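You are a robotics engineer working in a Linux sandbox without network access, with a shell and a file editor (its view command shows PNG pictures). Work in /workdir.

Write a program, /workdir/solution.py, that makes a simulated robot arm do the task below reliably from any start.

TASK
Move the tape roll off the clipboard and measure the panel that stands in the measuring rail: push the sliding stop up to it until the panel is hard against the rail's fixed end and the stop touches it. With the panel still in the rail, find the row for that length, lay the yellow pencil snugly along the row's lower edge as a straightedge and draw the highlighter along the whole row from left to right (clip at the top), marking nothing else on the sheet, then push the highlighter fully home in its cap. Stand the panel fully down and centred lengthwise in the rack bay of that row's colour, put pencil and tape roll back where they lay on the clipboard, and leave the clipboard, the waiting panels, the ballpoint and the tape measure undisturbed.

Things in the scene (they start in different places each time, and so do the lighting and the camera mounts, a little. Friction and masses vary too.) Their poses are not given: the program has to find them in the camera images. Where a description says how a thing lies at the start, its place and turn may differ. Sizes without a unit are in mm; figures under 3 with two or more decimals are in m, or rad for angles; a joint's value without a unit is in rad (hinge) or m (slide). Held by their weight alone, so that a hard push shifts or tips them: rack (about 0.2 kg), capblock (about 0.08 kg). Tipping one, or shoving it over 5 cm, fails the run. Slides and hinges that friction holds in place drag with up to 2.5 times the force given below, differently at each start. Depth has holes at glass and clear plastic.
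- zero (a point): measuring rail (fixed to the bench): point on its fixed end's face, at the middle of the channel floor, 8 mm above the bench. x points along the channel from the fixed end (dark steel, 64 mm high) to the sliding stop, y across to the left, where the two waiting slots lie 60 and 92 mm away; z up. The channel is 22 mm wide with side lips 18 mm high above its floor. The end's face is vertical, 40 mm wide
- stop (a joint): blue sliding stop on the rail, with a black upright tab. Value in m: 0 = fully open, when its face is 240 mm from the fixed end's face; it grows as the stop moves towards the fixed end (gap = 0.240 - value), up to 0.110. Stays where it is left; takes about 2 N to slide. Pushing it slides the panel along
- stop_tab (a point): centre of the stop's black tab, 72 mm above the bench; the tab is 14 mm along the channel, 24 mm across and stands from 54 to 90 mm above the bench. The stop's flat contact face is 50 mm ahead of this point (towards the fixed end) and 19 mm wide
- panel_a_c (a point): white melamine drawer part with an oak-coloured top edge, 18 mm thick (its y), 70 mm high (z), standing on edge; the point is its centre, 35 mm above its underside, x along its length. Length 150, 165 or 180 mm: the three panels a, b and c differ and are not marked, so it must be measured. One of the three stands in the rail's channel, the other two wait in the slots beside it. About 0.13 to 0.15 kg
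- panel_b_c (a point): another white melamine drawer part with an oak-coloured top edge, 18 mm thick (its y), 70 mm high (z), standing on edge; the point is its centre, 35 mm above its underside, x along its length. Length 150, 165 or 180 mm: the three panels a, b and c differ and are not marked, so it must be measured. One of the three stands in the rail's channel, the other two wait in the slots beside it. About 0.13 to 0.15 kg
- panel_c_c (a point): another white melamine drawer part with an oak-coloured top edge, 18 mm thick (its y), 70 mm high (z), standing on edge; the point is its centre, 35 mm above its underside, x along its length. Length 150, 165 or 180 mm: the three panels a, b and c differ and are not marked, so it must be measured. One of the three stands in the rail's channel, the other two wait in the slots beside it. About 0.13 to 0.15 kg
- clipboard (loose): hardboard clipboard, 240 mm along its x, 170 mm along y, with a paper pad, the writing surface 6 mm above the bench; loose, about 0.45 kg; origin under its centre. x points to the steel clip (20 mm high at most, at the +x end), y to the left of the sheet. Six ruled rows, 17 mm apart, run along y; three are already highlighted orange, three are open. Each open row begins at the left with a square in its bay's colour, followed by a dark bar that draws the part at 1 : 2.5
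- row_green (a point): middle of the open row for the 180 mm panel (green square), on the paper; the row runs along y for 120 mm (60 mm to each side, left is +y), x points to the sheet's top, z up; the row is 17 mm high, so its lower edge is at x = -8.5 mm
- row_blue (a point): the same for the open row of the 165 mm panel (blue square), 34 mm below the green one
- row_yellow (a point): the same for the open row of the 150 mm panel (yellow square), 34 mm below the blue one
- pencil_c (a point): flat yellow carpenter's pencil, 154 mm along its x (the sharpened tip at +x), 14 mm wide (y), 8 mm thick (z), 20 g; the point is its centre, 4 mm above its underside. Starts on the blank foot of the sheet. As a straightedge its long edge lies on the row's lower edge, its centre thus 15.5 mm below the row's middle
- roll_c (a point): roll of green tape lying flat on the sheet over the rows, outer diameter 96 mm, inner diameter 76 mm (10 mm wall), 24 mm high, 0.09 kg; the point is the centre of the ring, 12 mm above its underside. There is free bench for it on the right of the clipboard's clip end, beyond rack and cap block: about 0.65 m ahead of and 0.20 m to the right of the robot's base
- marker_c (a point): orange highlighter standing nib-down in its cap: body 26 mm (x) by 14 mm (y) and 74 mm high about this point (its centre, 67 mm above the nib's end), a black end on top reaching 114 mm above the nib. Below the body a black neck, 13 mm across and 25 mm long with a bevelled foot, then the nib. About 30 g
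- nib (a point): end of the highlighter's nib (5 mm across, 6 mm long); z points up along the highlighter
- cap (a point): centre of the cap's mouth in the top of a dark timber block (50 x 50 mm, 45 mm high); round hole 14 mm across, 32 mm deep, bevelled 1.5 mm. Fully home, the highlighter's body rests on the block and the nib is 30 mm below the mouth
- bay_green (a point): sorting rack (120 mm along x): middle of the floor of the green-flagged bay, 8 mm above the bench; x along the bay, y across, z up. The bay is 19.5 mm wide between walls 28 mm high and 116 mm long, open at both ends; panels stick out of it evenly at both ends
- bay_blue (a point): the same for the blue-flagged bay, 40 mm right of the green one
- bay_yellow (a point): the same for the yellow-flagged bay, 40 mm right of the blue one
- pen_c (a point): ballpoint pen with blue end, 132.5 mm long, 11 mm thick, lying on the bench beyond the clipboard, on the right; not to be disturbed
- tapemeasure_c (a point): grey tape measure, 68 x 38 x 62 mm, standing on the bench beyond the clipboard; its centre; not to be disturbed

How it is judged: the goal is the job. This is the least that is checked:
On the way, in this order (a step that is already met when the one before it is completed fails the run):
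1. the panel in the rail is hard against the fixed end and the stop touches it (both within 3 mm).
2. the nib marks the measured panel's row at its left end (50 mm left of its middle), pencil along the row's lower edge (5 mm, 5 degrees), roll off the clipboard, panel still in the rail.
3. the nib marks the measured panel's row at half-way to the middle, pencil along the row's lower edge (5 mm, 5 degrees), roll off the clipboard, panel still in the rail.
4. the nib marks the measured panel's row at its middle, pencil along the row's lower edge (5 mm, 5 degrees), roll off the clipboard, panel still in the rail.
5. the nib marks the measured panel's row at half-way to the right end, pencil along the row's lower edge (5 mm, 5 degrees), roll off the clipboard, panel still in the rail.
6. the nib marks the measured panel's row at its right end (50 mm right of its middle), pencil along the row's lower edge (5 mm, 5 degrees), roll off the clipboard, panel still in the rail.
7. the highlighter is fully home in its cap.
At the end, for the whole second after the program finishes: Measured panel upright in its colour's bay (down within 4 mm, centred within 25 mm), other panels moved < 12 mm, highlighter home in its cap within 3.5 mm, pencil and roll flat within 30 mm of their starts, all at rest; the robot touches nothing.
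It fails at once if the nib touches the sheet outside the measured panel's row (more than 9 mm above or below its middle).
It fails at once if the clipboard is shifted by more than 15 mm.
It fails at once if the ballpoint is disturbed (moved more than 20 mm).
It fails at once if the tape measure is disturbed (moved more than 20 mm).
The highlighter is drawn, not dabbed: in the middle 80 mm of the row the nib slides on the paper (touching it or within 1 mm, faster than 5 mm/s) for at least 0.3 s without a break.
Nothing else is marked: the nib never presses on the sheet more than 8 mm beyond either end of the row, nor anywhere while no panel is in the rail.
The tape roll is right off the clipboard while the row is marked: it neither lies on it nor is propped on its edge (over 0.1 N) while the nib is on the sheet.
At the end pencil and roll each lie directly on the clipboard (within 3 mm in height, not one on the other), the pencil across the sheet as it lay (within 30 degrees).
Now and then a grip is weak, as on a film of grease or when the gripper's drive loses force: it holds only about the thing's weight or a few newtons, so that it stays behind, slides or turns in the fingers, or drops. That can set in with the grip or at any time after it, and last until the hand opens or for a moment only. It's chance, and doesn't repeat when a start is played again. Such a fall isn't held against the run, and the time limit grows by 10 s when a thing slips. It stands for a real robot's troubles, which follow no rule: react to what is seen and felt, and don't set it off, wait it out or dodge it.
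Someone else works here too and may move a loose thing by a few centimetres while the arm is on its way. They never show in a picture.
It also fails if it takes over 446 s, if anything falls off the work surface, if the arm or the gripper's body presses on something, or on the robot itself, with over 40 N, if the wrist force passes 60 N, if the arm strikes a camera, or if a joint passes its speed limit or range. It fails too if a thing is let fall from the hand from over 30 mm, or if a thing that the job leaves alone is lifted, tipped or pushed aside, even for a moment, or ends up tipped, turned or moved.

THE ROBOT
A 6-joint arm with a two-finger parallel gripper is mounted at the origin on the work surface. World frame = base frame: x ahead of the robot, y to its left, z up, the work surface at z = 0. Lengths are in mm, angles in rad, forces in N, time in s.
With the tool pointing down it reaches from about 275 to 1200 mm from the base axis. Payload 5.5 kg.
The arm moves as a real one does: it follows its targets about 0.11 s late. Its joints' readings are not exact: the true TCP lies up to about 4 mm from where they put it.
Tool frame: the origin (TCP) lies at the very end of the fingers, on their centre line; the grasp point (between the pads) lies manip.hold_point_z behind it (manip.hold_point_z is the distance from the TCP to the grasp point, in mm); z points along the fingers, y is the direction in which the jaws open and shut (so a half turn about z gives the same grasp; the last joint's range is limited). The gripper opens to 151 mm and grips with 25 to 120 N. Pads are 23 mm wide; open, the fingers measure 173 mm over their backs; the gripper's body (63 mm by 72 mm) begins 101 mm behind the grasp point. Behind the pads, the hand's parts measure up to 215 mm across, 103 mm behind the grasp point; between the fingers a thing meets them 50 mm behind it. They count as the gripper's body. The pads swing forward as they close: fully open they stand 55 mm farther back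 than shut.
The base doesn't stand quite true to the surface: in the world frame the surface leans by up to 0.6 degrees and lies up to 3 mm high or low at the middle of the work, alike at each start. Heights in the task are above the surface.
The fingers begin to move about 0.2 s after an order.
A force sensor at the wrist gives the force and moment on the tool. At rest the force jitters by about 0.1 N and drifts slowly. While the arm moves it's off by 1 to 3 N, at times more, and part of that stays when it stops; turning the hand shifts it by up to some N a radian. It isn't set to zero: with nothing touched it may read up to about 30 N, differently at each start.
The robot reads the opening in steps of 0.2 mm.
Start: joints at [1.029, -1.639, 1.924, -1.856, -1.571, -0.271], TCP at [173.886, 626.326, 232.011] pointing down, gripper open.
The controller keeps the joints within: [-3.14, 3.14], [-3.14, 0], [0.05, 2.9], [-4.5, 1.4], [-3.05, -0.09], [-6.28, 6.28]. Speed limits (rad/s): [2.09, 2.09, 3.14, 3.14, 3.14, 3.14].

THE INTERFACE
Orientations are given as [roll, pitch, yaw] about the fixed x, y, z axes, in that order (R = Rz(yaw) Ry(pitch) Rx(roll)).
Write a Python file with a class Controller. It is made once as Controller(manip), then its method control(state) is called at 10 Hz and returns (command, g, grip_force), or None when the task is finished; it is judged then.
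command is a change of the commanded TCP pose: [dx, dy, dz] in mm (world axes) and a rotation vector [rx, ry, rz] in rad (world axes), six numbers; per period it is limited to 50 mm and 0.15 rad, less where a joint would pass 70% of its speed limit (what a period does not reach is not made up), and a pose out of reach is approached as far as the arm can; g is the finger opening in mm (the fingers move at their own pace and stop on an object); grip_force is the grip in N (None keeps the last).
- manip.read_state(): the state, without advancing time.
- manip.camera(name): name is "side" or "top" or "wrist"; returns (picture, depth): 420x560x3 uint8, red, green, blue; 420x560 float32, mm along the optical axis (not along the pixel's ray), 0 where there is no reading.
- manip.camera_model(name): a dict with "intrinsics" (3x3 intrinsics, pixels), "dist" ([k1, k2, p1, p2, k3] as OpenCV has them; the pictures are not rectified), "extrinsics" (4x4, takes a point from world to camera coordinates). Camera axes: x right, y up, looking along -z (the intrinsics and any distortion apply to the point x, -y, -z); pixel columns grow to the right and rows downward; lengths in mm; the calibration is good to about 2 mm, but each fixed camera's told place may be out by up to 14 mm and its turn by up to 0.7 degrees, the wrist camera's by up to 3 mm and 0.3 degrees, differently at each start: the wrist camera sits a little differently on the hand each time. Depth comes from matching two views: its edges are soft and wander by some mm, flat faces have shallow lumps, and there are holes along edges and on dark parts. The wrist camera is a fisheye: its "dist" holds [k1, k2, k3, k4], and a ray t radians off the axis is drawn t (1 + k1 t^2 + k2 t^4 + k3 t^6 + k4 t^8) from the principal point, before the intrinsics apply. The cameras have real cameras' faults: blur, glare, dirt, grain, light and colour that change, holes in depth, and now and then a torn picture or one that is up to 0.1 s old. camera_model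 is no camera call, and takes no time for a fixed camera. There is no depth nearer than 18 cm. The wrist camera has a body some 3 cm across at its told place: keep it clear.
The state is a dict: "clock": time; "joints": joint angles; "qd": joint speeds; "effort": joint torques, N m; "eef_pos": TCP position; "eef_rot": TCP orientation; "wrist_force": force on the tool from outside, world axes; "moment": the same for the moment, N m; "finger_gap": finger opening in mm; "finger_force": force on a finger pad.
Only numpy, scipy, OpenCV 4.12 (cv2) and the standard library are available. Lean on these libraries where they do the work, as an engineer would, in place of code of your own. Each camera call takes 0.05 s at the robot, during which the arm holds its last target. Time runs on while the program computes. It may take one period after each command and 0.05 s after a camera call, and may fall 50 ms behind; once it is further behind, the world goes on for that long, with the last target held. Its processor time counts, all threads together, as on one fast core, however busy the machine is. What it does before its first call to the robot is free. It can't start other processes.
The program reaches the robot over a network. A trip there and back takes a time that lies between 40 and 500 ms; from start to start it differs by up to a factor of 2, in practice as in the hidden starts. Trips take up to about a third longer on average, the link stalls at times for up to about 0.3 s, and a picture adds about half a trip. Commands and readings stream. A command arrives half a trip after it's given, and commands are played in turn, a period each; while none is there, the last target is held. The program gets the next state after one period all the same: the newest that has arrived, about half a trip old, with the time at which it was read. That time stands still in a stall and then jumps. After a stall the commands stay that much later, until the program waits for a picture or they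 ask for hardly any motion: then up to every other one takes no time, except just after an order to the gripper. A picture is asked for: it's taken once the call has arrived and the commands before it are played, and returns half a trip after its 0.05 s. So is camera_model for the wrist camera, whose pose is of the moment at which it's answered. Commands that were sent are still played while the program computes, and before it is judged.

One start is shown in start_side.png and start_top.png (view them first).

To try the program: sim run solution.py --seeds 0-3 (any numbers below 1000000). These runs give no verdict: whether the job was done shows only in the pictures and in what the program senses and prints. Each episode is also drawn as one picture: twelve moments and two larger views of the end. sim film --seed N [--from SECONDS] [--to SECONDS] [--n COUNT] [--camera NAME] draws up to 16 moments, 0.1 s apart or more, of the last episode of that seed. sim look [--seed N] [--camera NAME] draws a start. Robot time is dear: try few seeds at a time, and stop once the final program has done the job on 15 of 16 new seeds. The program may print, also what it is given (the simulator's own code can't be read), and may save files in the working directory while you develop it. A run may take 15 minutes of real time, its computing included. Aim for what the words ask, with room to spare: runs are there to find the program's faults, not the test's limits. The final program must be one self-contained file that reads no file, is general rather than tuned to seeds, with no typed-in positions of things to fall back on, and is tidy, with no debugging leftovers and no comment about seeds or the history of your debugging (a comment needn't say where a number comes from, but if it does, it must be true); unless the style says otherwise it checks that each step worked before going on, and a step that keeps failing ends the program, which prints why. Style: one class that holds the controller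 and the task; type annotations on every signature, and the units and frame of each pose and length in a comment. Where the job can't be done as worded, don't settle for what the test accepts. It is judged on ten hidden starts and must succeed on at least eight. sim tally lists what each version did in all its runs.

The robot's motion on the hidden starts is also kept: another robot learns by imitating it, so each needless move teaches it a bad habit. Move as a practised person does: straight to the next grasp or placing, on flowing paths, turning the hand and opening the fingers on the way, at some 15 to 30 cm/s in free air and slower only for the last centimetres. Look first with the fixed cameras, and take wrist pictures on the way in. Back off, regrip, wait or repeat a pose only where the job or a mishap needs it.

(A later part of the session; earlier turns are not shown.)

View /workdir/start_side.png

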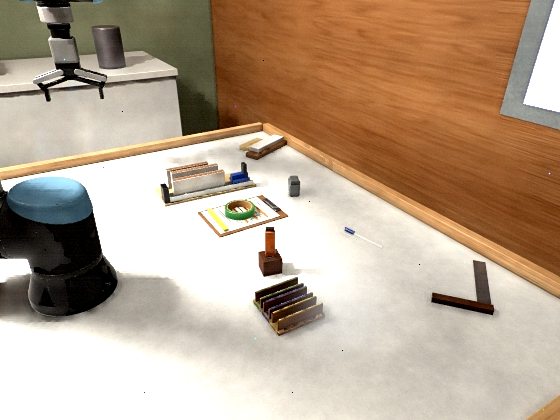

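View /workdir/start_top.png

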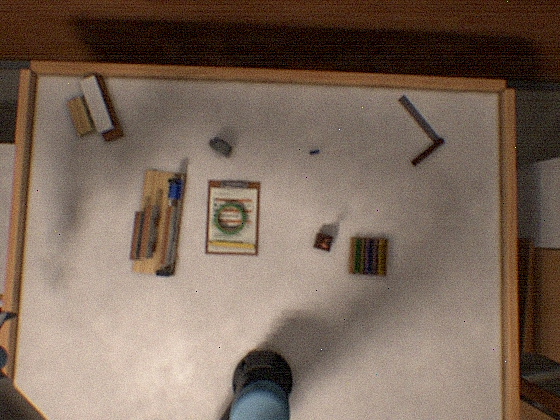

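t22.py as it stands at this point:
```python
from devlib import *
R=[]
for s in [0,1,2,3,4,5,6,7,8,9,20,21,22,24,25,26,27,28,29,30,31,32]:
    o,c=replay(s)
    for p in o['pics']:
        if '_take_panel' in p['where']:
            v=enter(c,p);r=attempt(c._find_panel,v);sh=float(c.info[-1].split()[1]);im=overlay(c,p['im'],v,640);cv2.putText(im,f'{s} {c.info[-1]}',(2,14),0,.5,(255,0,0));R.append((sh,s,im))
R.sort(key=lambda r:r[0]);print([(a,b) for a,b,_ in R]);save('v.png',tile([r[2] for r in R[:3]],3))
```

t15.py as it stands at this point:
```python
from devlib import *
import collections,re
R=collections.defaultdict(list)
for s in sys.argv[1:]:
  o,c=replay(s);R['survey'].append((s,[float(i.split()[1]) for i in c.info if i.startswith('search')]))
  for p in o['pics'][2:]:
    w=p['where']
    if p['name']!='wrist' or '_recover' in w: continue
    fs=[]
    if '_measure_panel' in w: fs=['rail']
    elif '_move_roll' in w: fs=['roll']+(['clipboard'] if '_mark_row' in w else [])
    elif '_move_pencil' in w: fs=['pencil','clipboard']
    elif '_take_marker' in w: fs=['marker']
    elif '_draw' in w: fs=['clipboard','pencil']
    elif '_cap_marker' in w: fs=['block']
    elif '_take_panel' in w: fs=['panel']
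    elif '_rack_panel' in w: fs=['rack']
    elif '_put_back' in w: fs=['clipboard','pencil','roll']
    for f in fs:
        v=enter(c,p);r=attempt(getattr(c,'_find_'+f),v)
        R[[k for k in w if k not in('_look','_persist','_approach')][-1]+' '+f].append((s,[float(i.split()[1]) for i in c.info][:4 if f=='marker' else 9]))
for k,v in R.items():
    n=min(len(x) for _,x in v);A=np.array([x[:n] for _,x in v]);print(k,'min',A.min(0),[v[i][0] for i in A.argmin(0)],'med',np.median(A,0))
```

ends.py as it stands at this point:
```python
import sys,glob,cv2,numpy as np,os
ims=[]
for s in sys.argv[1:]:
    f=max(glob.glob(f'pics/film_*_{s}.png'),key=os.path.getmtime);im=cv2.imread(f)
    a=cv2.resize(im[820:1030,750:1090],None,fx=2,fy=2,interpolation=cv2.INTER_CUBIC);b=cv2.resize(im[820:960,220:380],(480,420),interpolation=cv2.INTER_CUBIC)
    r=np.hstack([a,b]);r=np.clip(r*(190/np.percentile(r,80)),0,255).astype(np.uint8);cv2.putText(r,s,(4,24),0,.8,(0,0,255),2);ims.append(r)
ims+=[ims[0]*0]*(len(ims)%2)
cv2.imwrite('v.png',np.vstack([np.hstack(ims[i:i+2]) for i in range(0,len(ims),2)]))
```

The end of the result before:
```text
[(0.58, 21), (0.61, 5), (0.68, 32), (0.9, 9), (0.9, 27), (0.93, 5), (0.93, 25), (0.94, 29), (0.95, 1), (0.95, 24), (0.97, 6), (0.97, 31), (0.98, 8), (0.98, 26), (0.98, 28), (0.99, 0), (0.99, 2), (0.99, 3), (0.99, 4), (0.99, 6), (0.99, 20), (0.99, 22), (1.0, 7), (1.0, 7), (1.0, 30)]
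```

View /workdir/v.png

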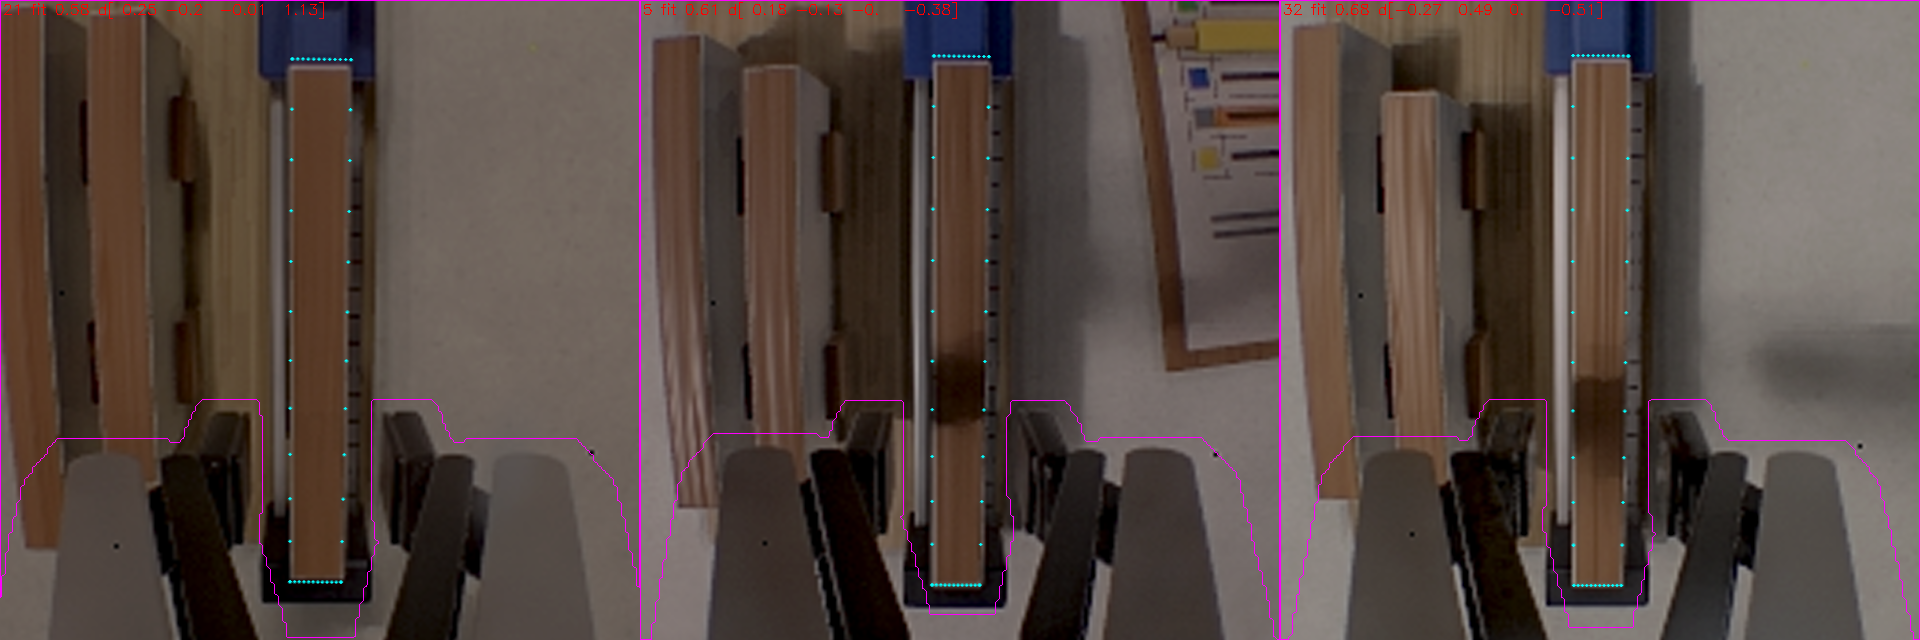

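```bash
cd /workdir && for w in 7.7 8.0; do sed -i -E "s/values\[3\] \/ 2, -[0-9.]+, [0-9.]+, top/values[3] \/ 2, -$w, $w, top/" solution.py; echo $w; python3 t22.py; python3 t15.py 0 1 2 3 4 5 6 7 8 20 21 22 23 24 25 26 27 28 29 30 31 32 | grep rail; done; grep -n "values\[3\] / 2" solution.py
```

```text
7.7
[(0.88, 6), (0.93, 29), (0.94, 5), (0.95, 24), (0.97, 4), (0.97, 20), (0.97, 22), (0.97, 26), (0.97, 32), (0.98, 0), (0.98, 1), (0.98, 7), (0.98, 8), (0.98, 9), (0.99, 3), (0.99, 6), (0.99, 25), (0.99, 31), (1.0, 2), (1.0, 5), (1.0, 7), (1.0, 21), (1.0, 27), (1.0, 28), (1.0, 30)]
_measure_panel rail min [0.66 0.71 0.74 0.69 1.  ] ['32', '2', '6', '6', '0'] med [0.75 0.73 0.99 1.28 1.  ]
8.0
[(0.94, 5), (0.95, 29), (0.97, 4), (0.97, 6), (0.97, 9), (0.97, 26), (0.97, 32), (0.98, 1), (0.98, 8), (0.99, 0), (0.99, 2), (0.99, 3), (0.99, 7), (0.99, 20), (0.99, 21), (0.99, 22), (0.99, 24), (0.99, 25), (0.99, 31), (1.0, 5), (1.0, 6), (1.0, 7), (1.0, 27), (1.0, 28), (1.0, 30)]
_measure_panel rail min [0.66 0.71 0.87 0.68 1.  ] ['32', '2', '6', '6', '0'] med [0.75 0.73 0.99 1.28 1.  ]
1086:            return self._placed(view, values[:3], self._outline(-values[3] / 2, values[3] / 2, -8.0, 8.0, top))
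```

```bash
cd /workdir && pyflakes solution.py; awk 'length>120' solution.py; cp solution.py final1.py; md5sum solution.py; for r in 100-103 104-107; do sim run solution.py --seeds $r | grep -v -e printed: -e drawn | sed 's/(forces smoothed.*limit)//' | tee -a val.txt; done; python3 ends.py 100 101 102 103 104 105 106 107
```

View /workdir/v.png

```text
00a3a2704bdcd064bb6dfec7e558c9e5  solution.py
seed 100: ran (81.14 s, 2.52 s of it while the program computed)
  peaks : {'wrist_N': 22.23, 'joint_speed': 0.29}
    The panel measures 180.2 mm: it is the 180 mm part
    Done
seed 101: ran (79.03 s, 2.54 s of it while the program computed)
  peaks : {'wrist_N': 21.25, 'joint_speed': 0.29}
    The panel measures 180.0 mm: it is the 180 mm part
    Done
seed 102: ran (100.23 s, 3.11 s of it while the program computed)
  peaks : {'wrist_N': 20.55, 'joint_speed': 0.4}; upsets: ['rack was moved 26 mm at 15.4 s']
    The panel measures 182.0 mm: it is the 180 mm part
    Trying again: the grip on the highlighter is too weak to draw with
    Done
seed 103: ran (79.14 s, 2.57 s of it while the program computed)
  peaks : {'wrist_N': 21.47, 'joint_speed': 0.39}; upsets: ['rack was moved 18 mm at 14.7 s']
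    The panel measures 150.3 mm: it is the 150 mm part
    Done
4 run
seed 104: ran (79.17 s, 2.48 s of it while the program computed)
  peaks : {'wrist_N': 22.31, 'joint_speed': 0.39}
    The panel measures 181.6 mm: it is the 180 mm part
    Done
seed 105: ran (84.9 s, 2.45 s of it while the program computed)
  peaks : {'wrist_N': 21.67, 'joint_speed': 0.48}; upsets: ['rack was moved 29 mm at 57.8 s']
    The panel measures 165.8 mm: it is the 165 mm part
    Done
seed 106: ran (84.32 s, 2.48 s of it while the program computed)
  peaks : {'wrist_N': 24.47, 'joint_speed': 0.31}
    The panel measures 165.3 mm: it is the 165 mm part
    Done
seed 107: ran (77.94 s, 2.52 s of it while the program computed)
  peaks : {'wrist_N': 23.23, 'joint_speed': 0.3}
    The panel measures 180.9 mm: it is the 180 mm part
    Done
4 run
```

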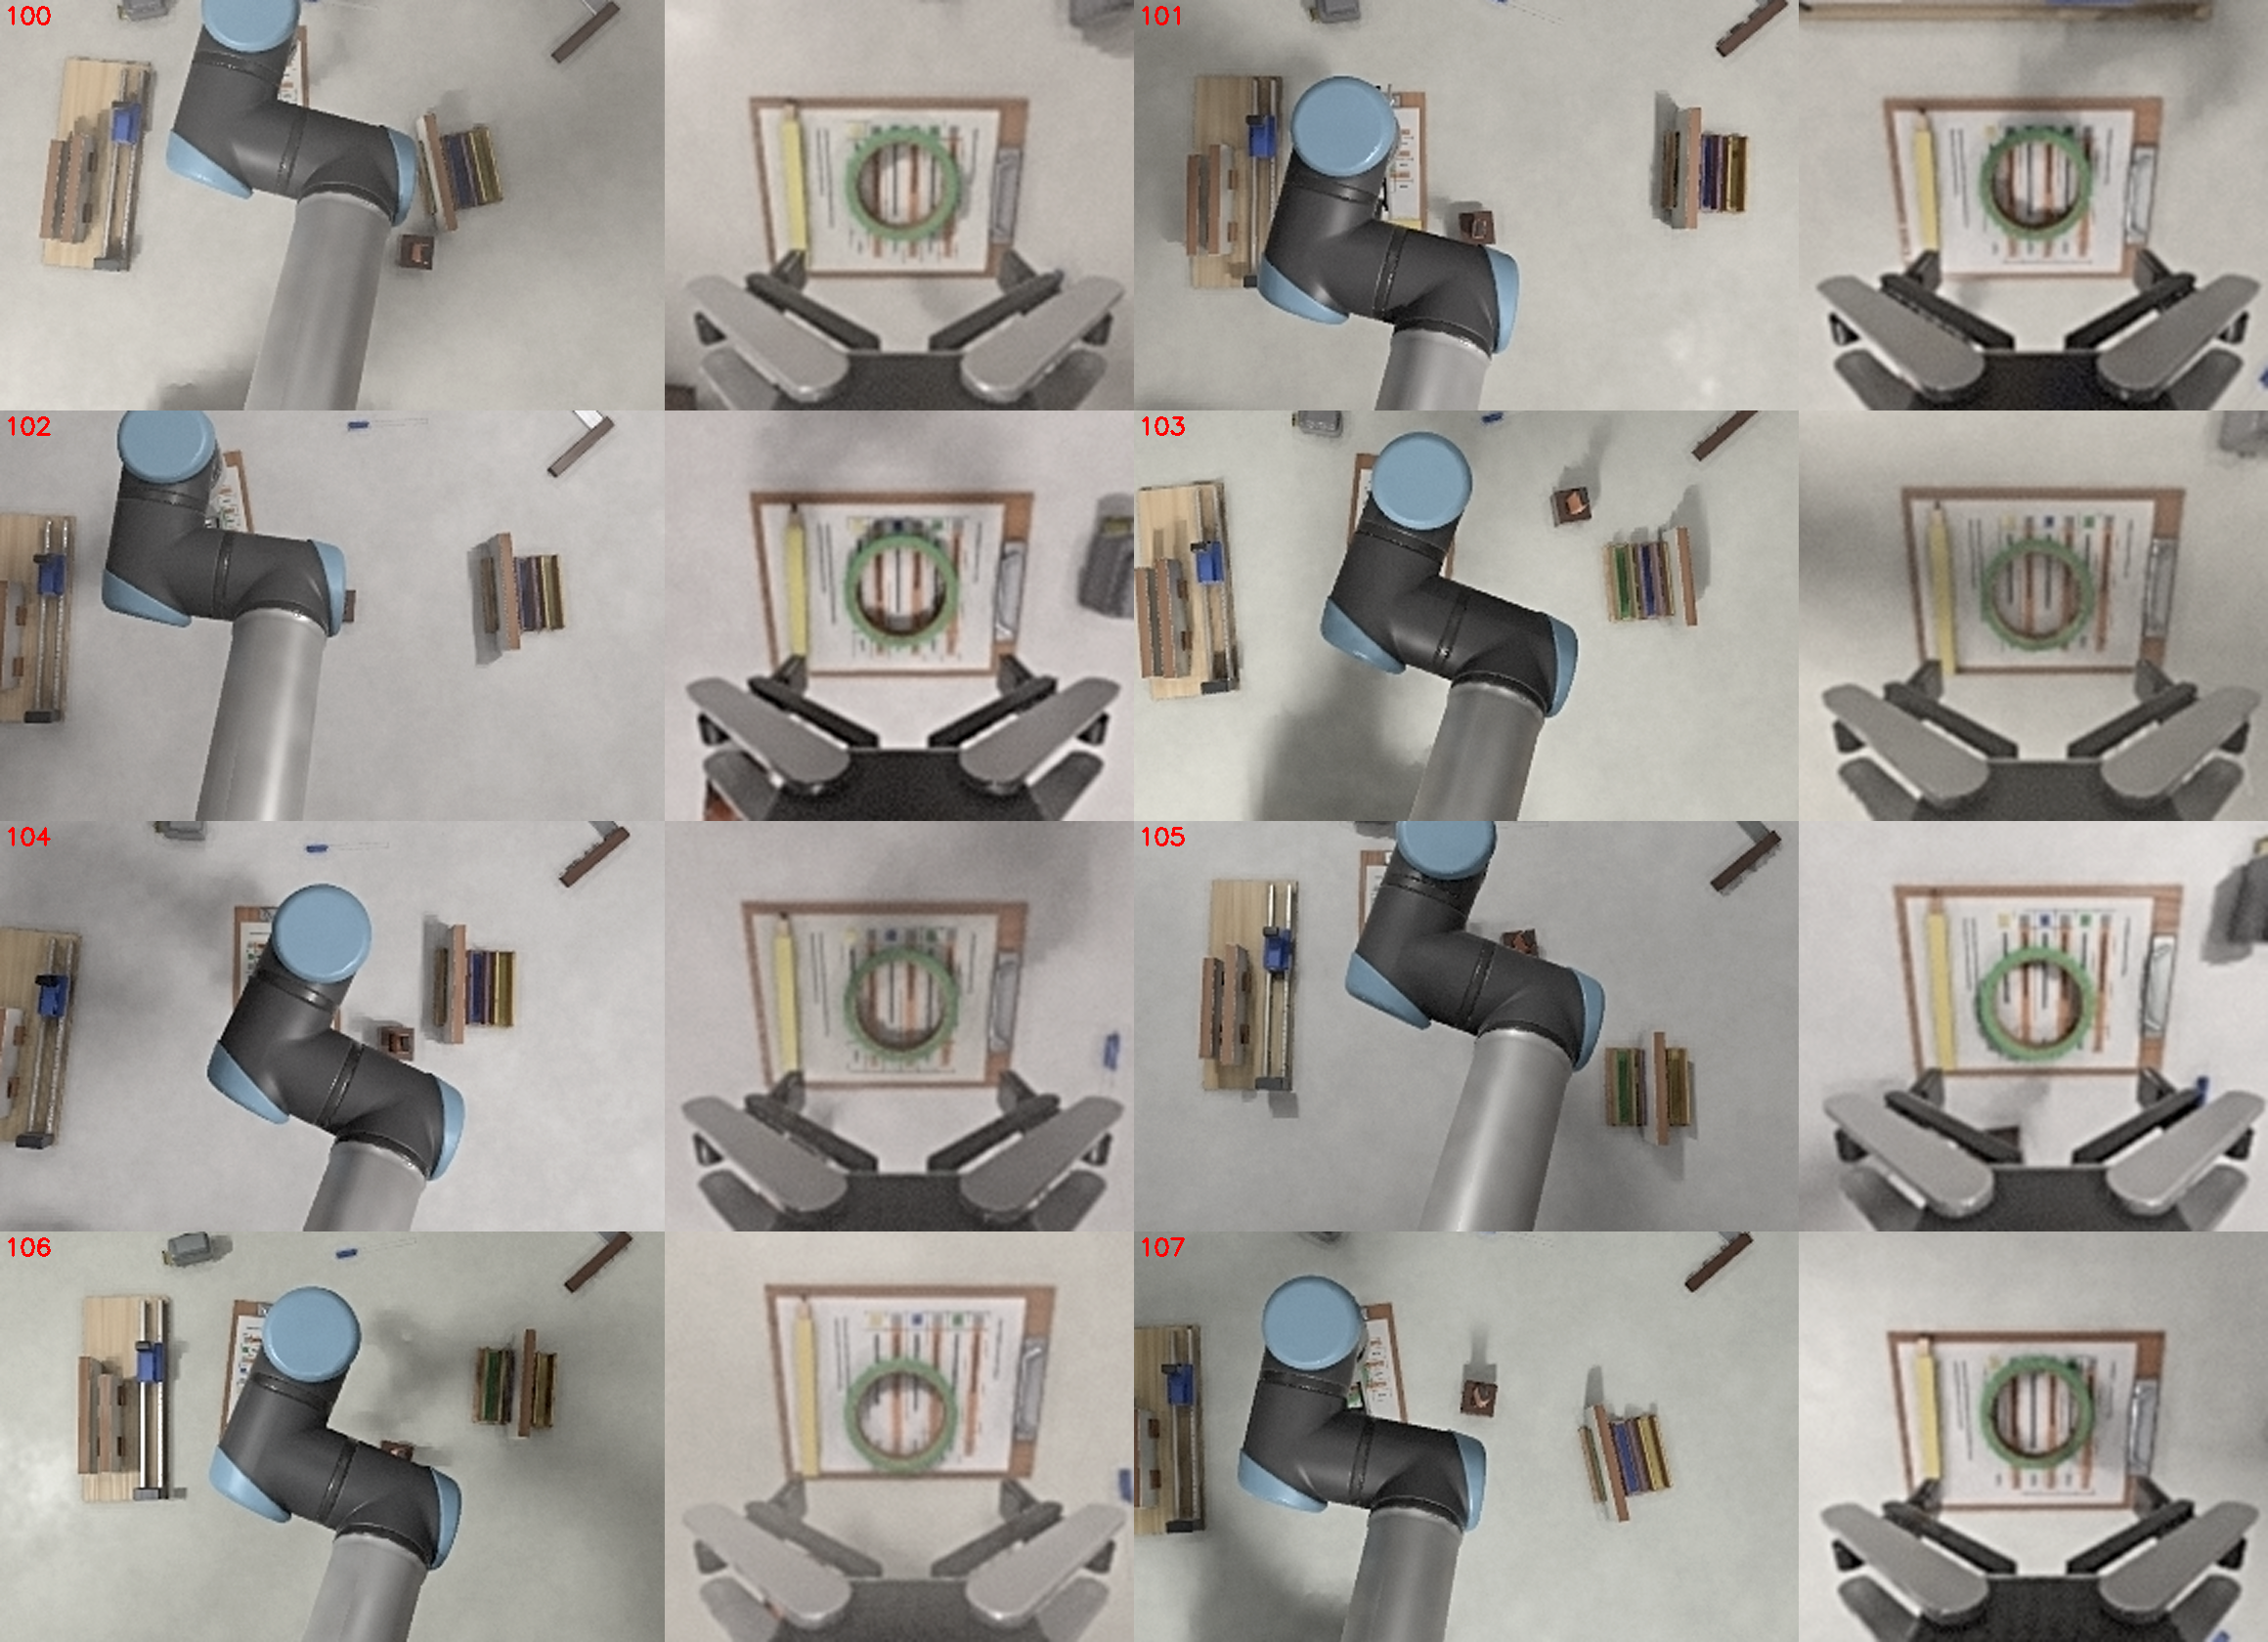

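```bash
cd /workdir && for r in 108-111 112-115; do sim run solution.py --seeds $r | grep -v -e printed: -e drawn | sed 's/(forces smoothed.*limit)//' | tee -a val.txt; done; python3 ends.py 108 109 110 111 112 113 114 115; sim tally | tail -8
```

View /workdir/v.png

```text
seed 108: ran (113.25 s, 3.13 s of it while the program computed)
  peaks : {'wrist_N': 23.66, 'joint_speed': 0.33}; upsets: ['rack was moved 27 mm at 25.5 s']
    The panel measures 150.9 mm: it is the 150 mm part
    Trying again: the grip on the marker is weak
    Trying again: the grip on the marker is weak
    Done
seed 109: ran (83.73 s, 2.46 s of it while the program computed)
  peaks : {'wrist_N': 18.16, 'joint_speed': 0.33}
    The panel measures 166.8 mm: it is the 165 mm part
    Done
seed 110: ran (93.4 s, 2.86 s of it while the program computed)
  peaks : {'wrist_N': 23.56, 'joint_speed': 0.32}
    The panel measures 180.7 mm: it is the 180 mm part
    Trying again: the panel slipped from the fingers
    Done
seed 111: ran (84.63 s, 2.53 s of it while the program computed)
  peaks : {'wrist_N': 22.86, 'joint_speed': 0.3}
    The panel measures 166.5 mm: it is the 165 mm part
    Done
4 run
seed 112: ran (79.63 s, 2.56 s of it while the program computed)
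  peaks : {'wrist_N': 21.14, 'joint_speed': 0.44}
    The panel measures 180.2 mm: it is the 180 mm part
    Done
seed 113: ran (90.42 s, 2.72 s of it while the program computed)
  peaks : {'wrist_N': 30.4, 'joint_speed': 0.46}
    The panel measures 183.5 mm: it is the 180 mm part
    Trying again: the grip on the marker is weak
    Done
seed 114: ran (81.9 s, 2.51 s of it while the program computed)
  peaks : {'wrist_N': 21.48, 'joint_speed': 0.39}
    The panel measures 151.2 mm: it is the 150 mm part
    Done
seed 115: ran (78.79 s, 2.55 s of it while the program computed)
  peaks : {'wrist_N': 20.66, 'joint_speed': 0.3}
    The panel measures 166.7 mm: it is the 165 mm part
    Done
4 run
version 10, dev.py: 2 runs, on seeds 4-5; peak wrist force 60 N, highest fall 51 mm, largest shift of a thing to be left alone 346 mm
version 11, dev.py: 3 runs, on seeds 4-6; peak wrist force 26 N, highest fall 108 mm, largest shift of a thing to be left alone 351 mm
version 12, dev.py: 3 runs, on seeds 5-7; peak wrist force 27 N, highest fall 97 mm, largest shift of a thing to be left alone 1 mm
version 13, dev.py: 2 runs, on seeds 8-9; peak wrist force 30 N, highest fall 59 mm, largest shift of a thing to be left alone 1 mm
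version 14, dev.py: 4 runs, on seeds 20-23; peak wrist force 23 N, highest fall 0 mm, largest shift of a thing to be left alone 175 mm
version 15, dev.py: 6 runs, on seeds 24-29; peak wrist force 53 N, highest fall 0 mm, largest shift of a thing to be left alone 1 mm
version 16, dev.py: 4 runs, on seeds 29-32; peak wrist force 23 N, highest fall 0 mm, largest shift of a thing to be left alone 1 mm
version 17, solution.py as it stands: 16 runs, on seeds 100-115; peak wrist force 30 N, highest fall 0 mm, largest shift of a thing to be left alone 1 mm
```

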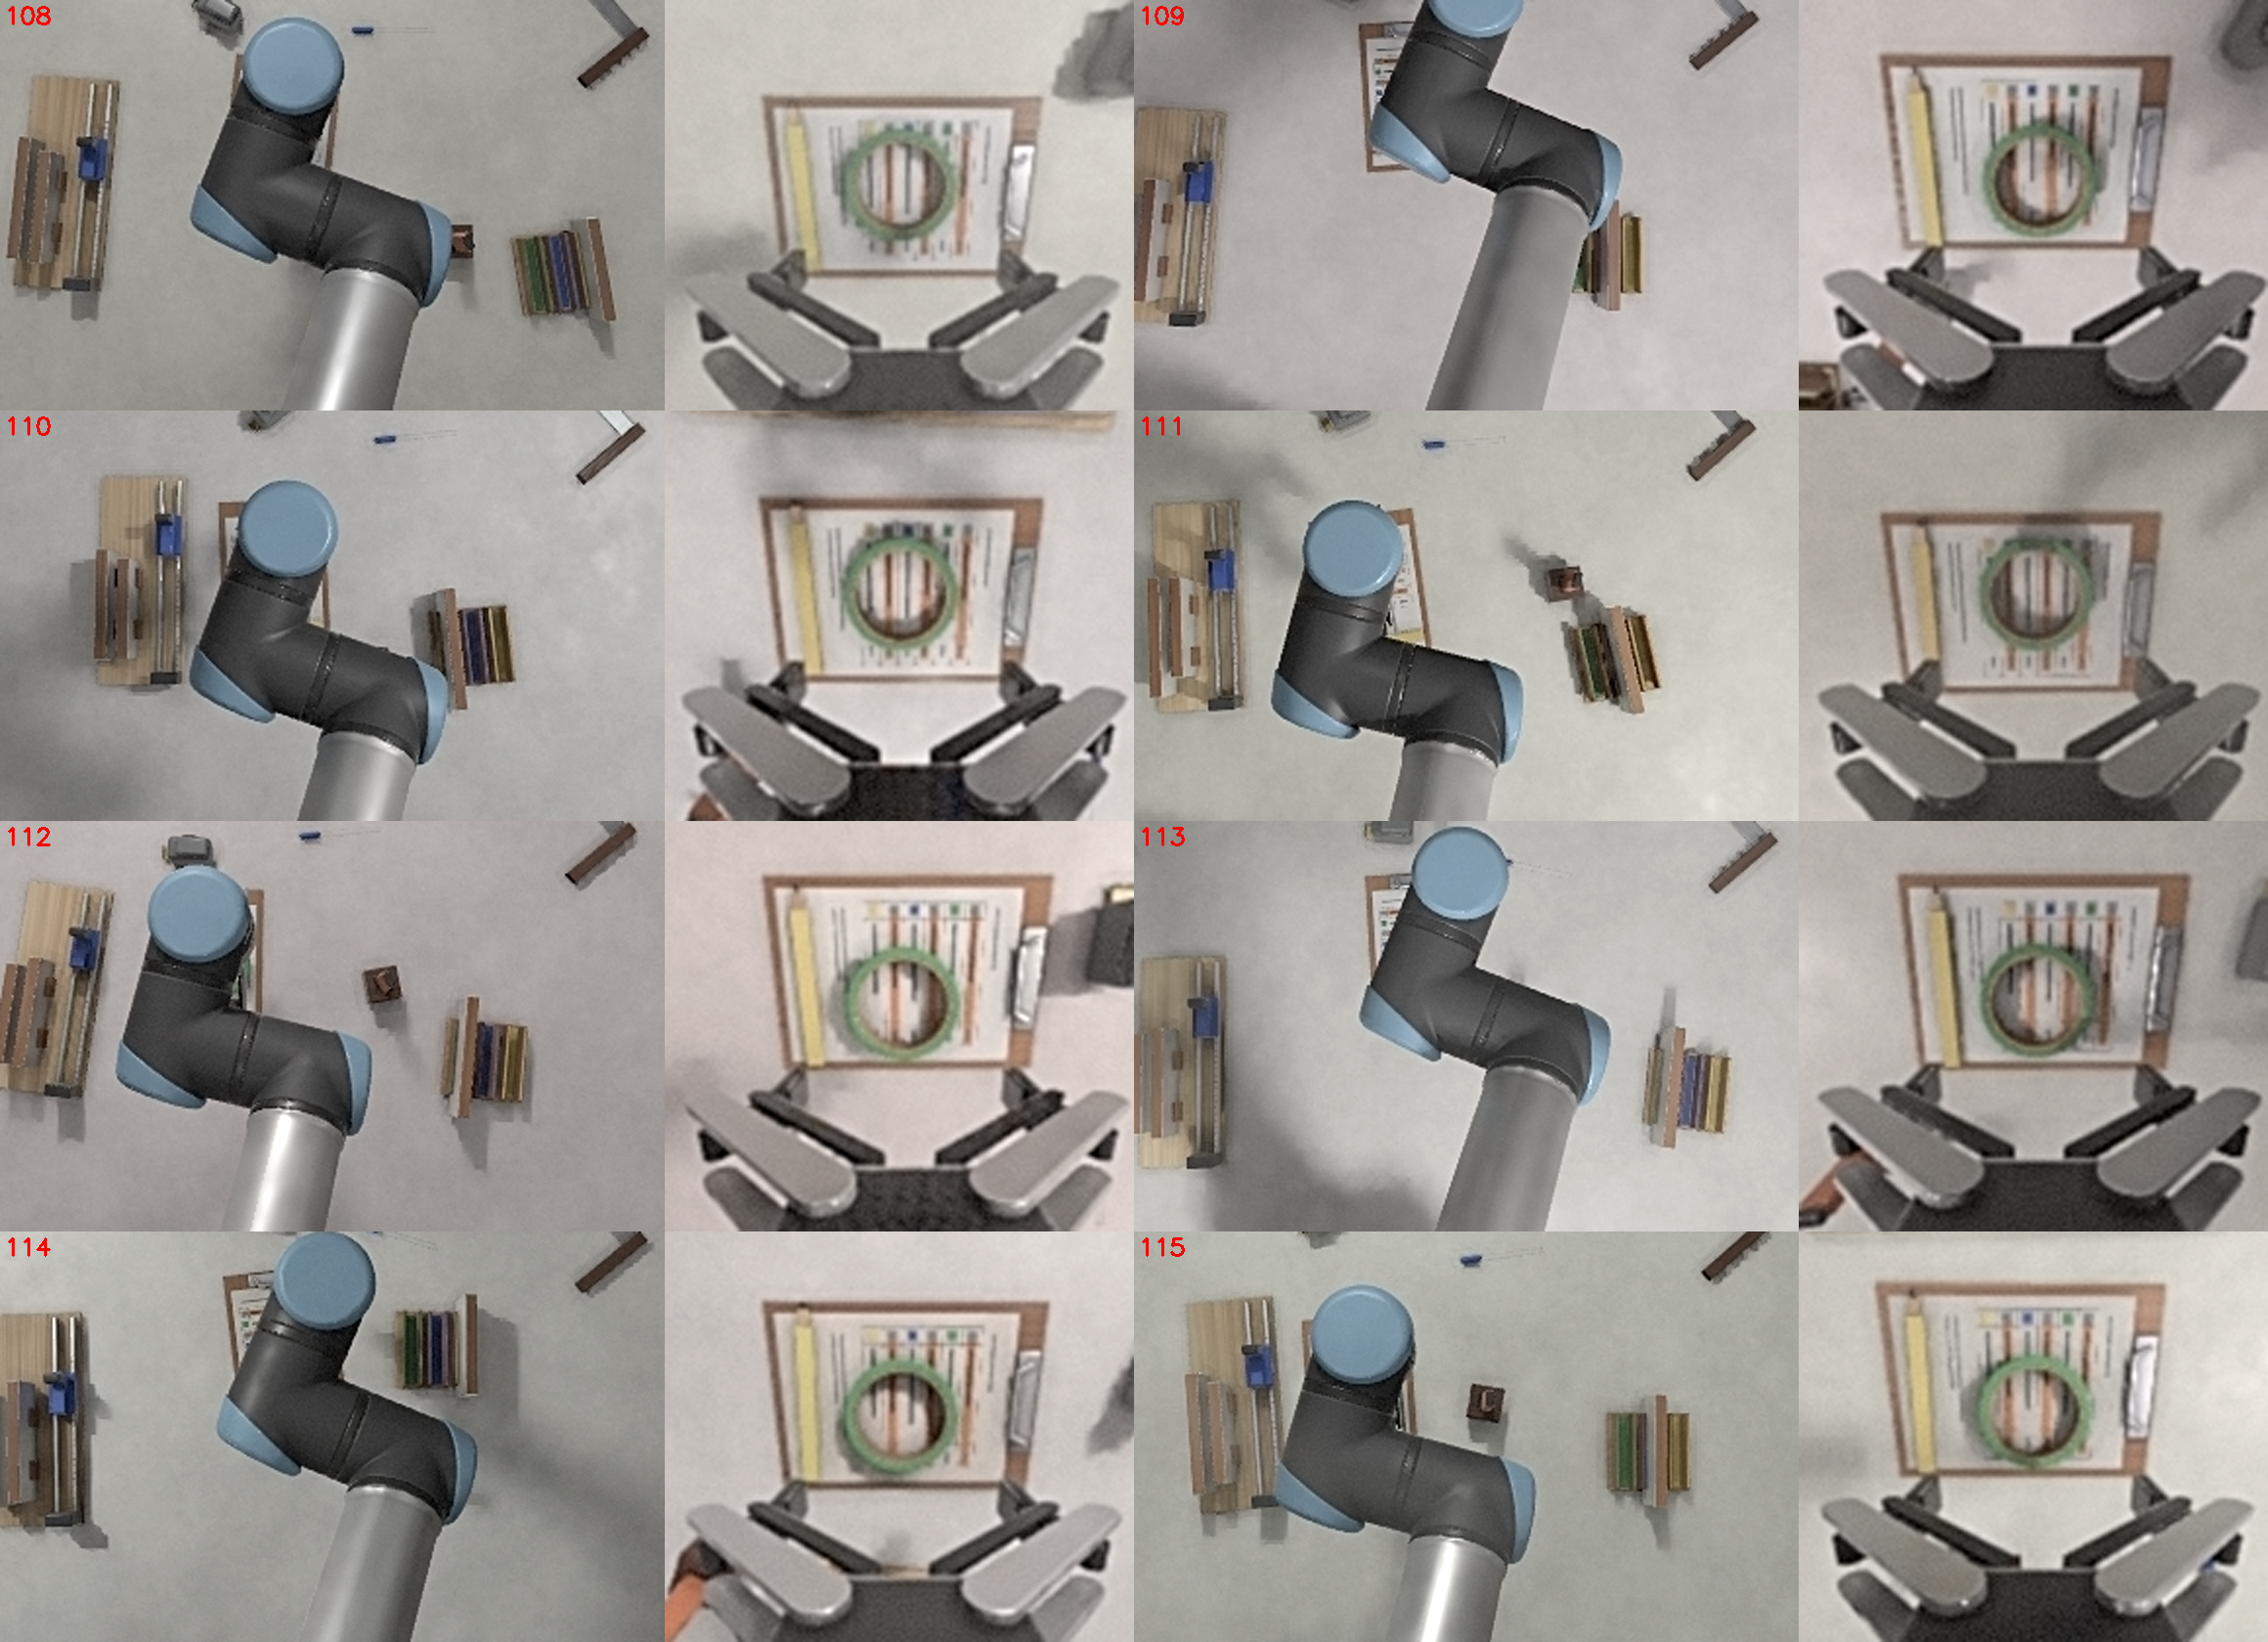

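```bash
cd /workdir && python3 - <<'E'
import glob,cv2,numpy as np,os
ims=[]
for s in range(100,116):
    im=cv2.imread(max(glob.glob(f'pics/film_*_{s}.png'),key=os.path.getmtime))
    r=cv2.resize(im[520:650,975:1165],None,fx=2.6,fy=2.6,interpolation=cv2.INTER_CUBIC);cv2.putText(r,str(s),(4,24),0,.8,(0,0,255),2);ims.append(r)
cv2.imwrite('v.png',np.vstack([np.hstack(ims[i:i+4]) for i in range(0,16,4)]))
E
a=$(sim film --seed 110 --from 52 --to 68 --n 12 --camera wrist | awk '{print $2}'); cp $a f1.png; b=$(sim film --seed 115 --from 30 --to 41 --n 12 --camera wrist | awk '{print $2}'); cp $b f2.png; md5sum solution.py
```

View /workdir/v.png

View /workdir/f1.png

View /workdir/f2.png

```text
00a3a2704bdcd064bb6dfec7e558c9e5  solution.py
```

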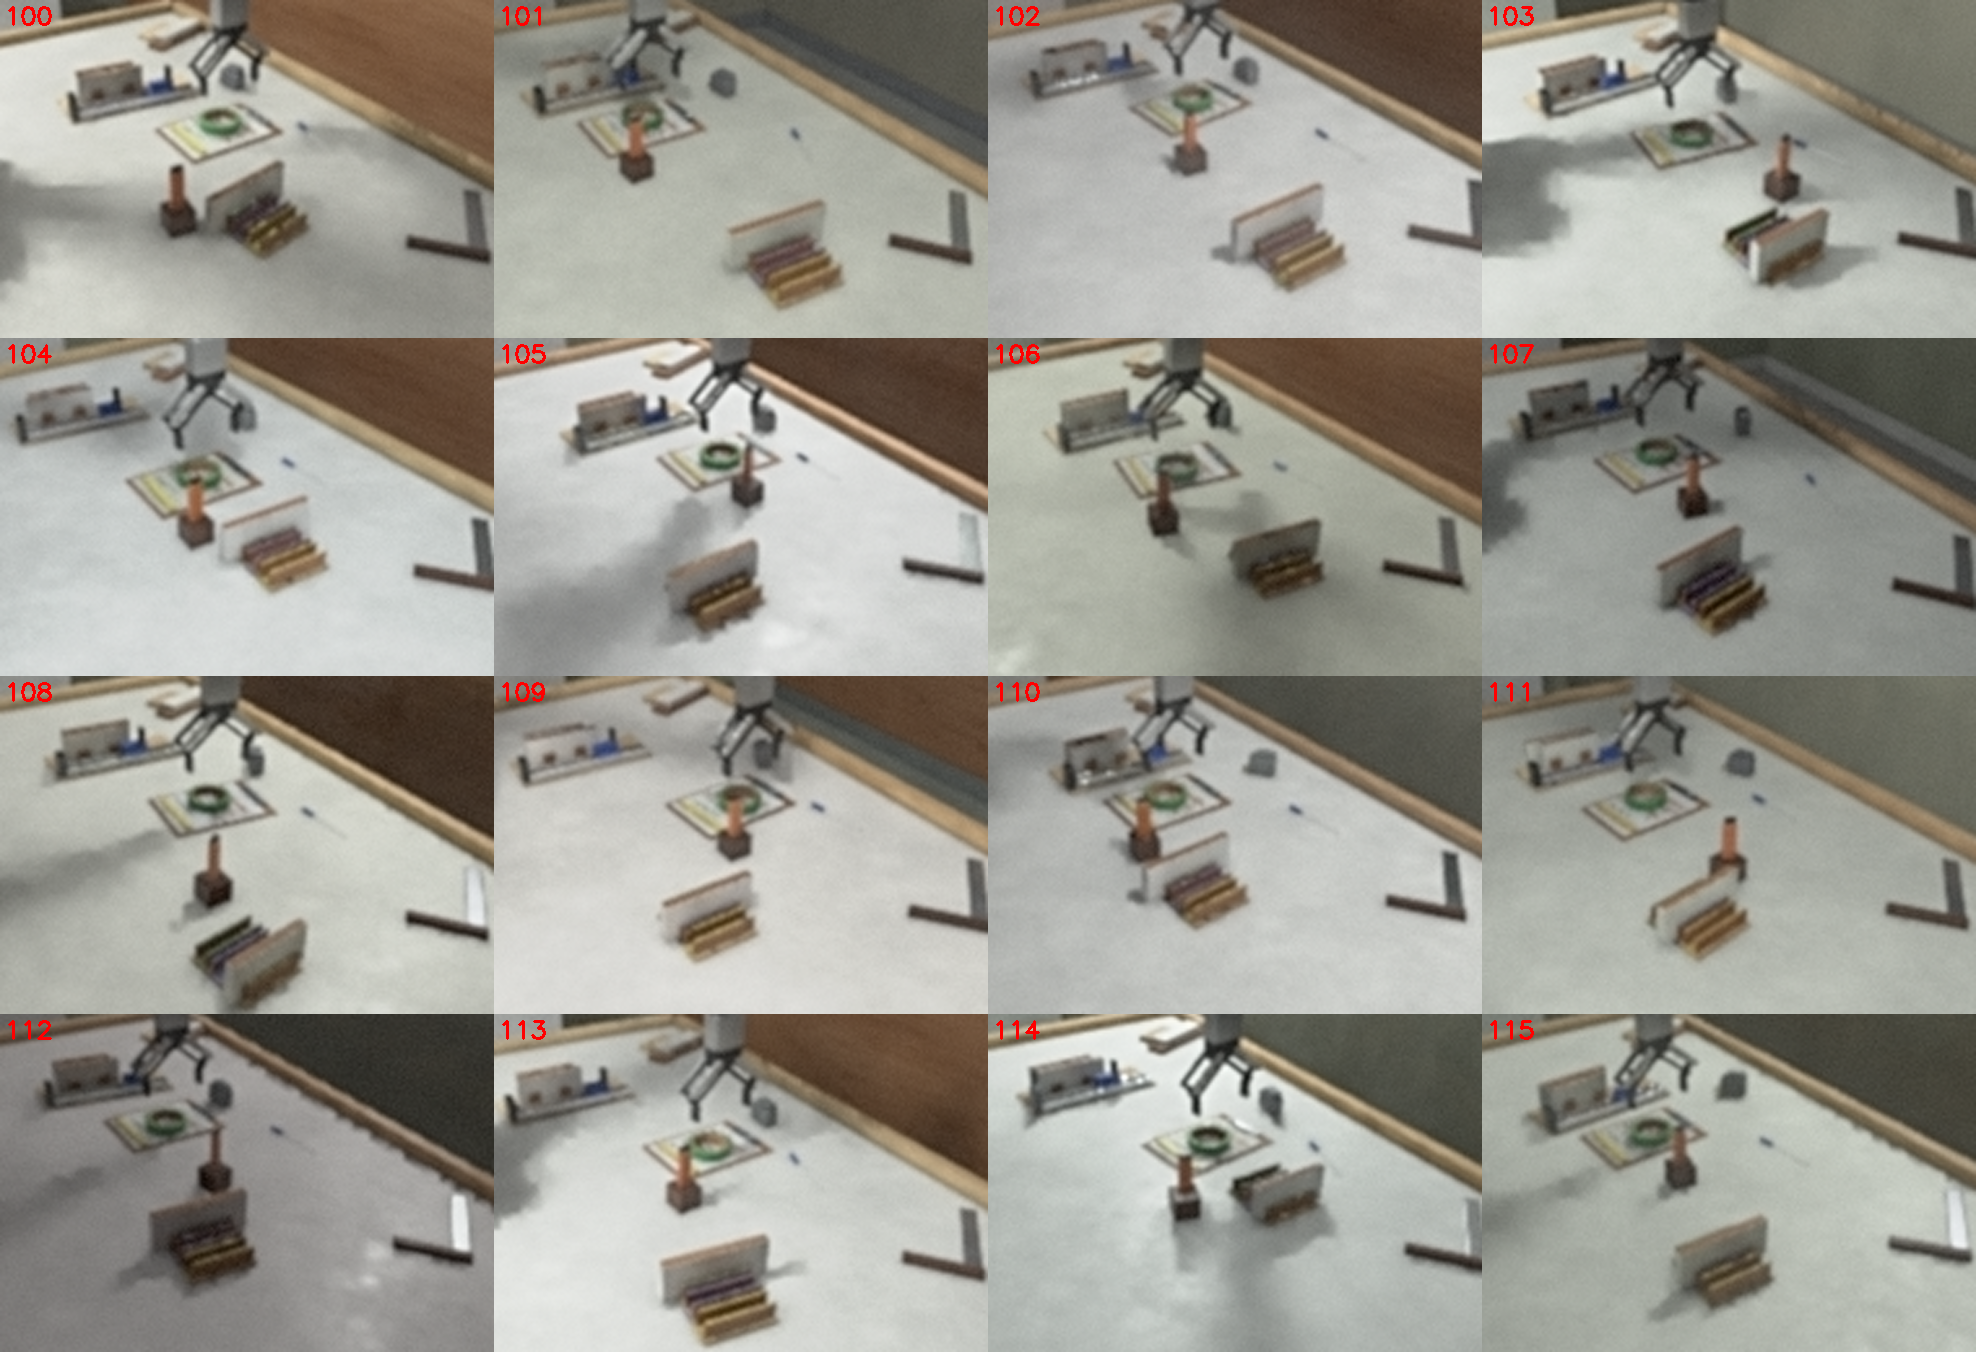

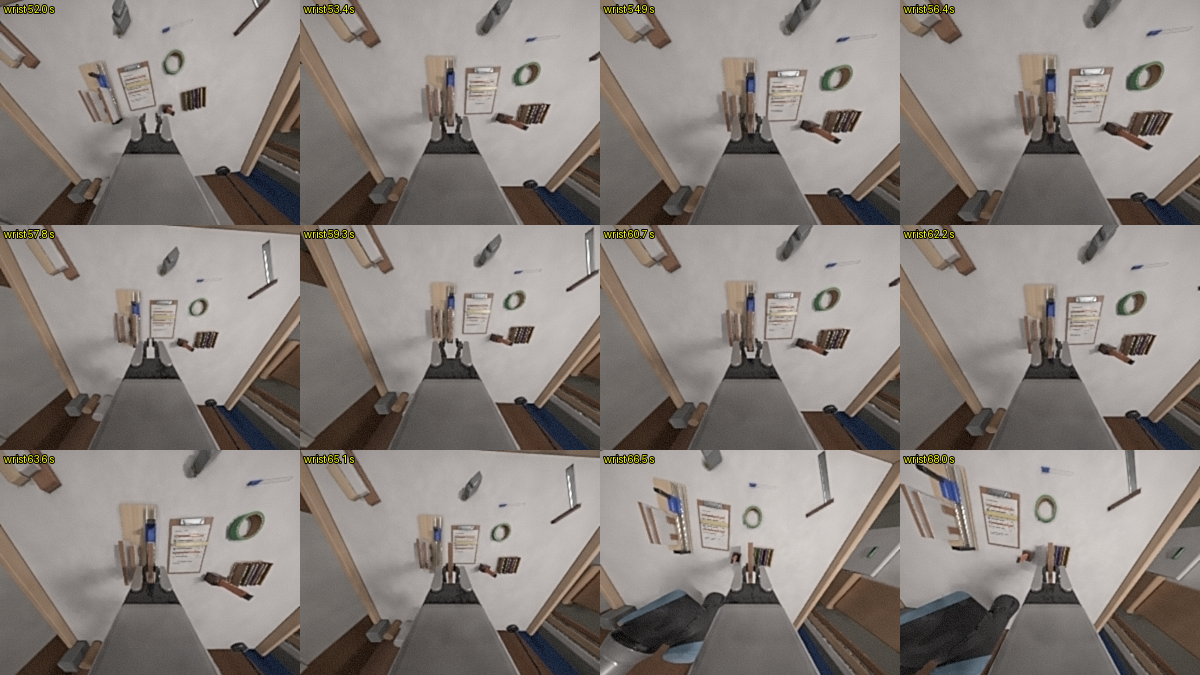

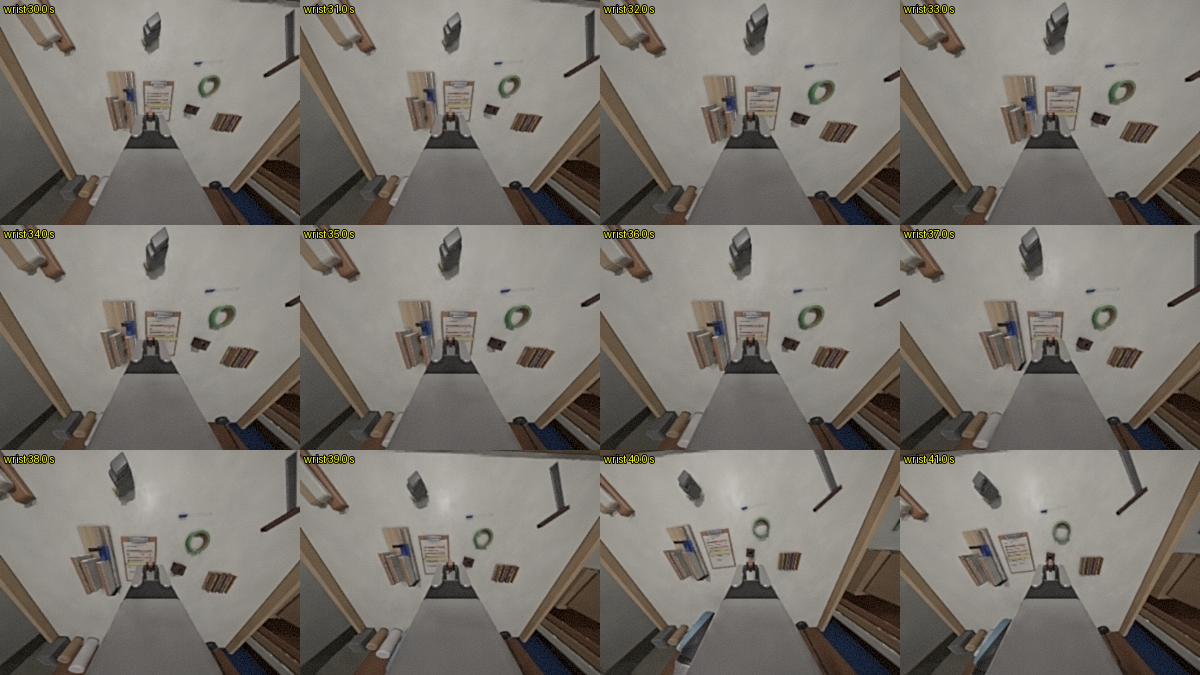

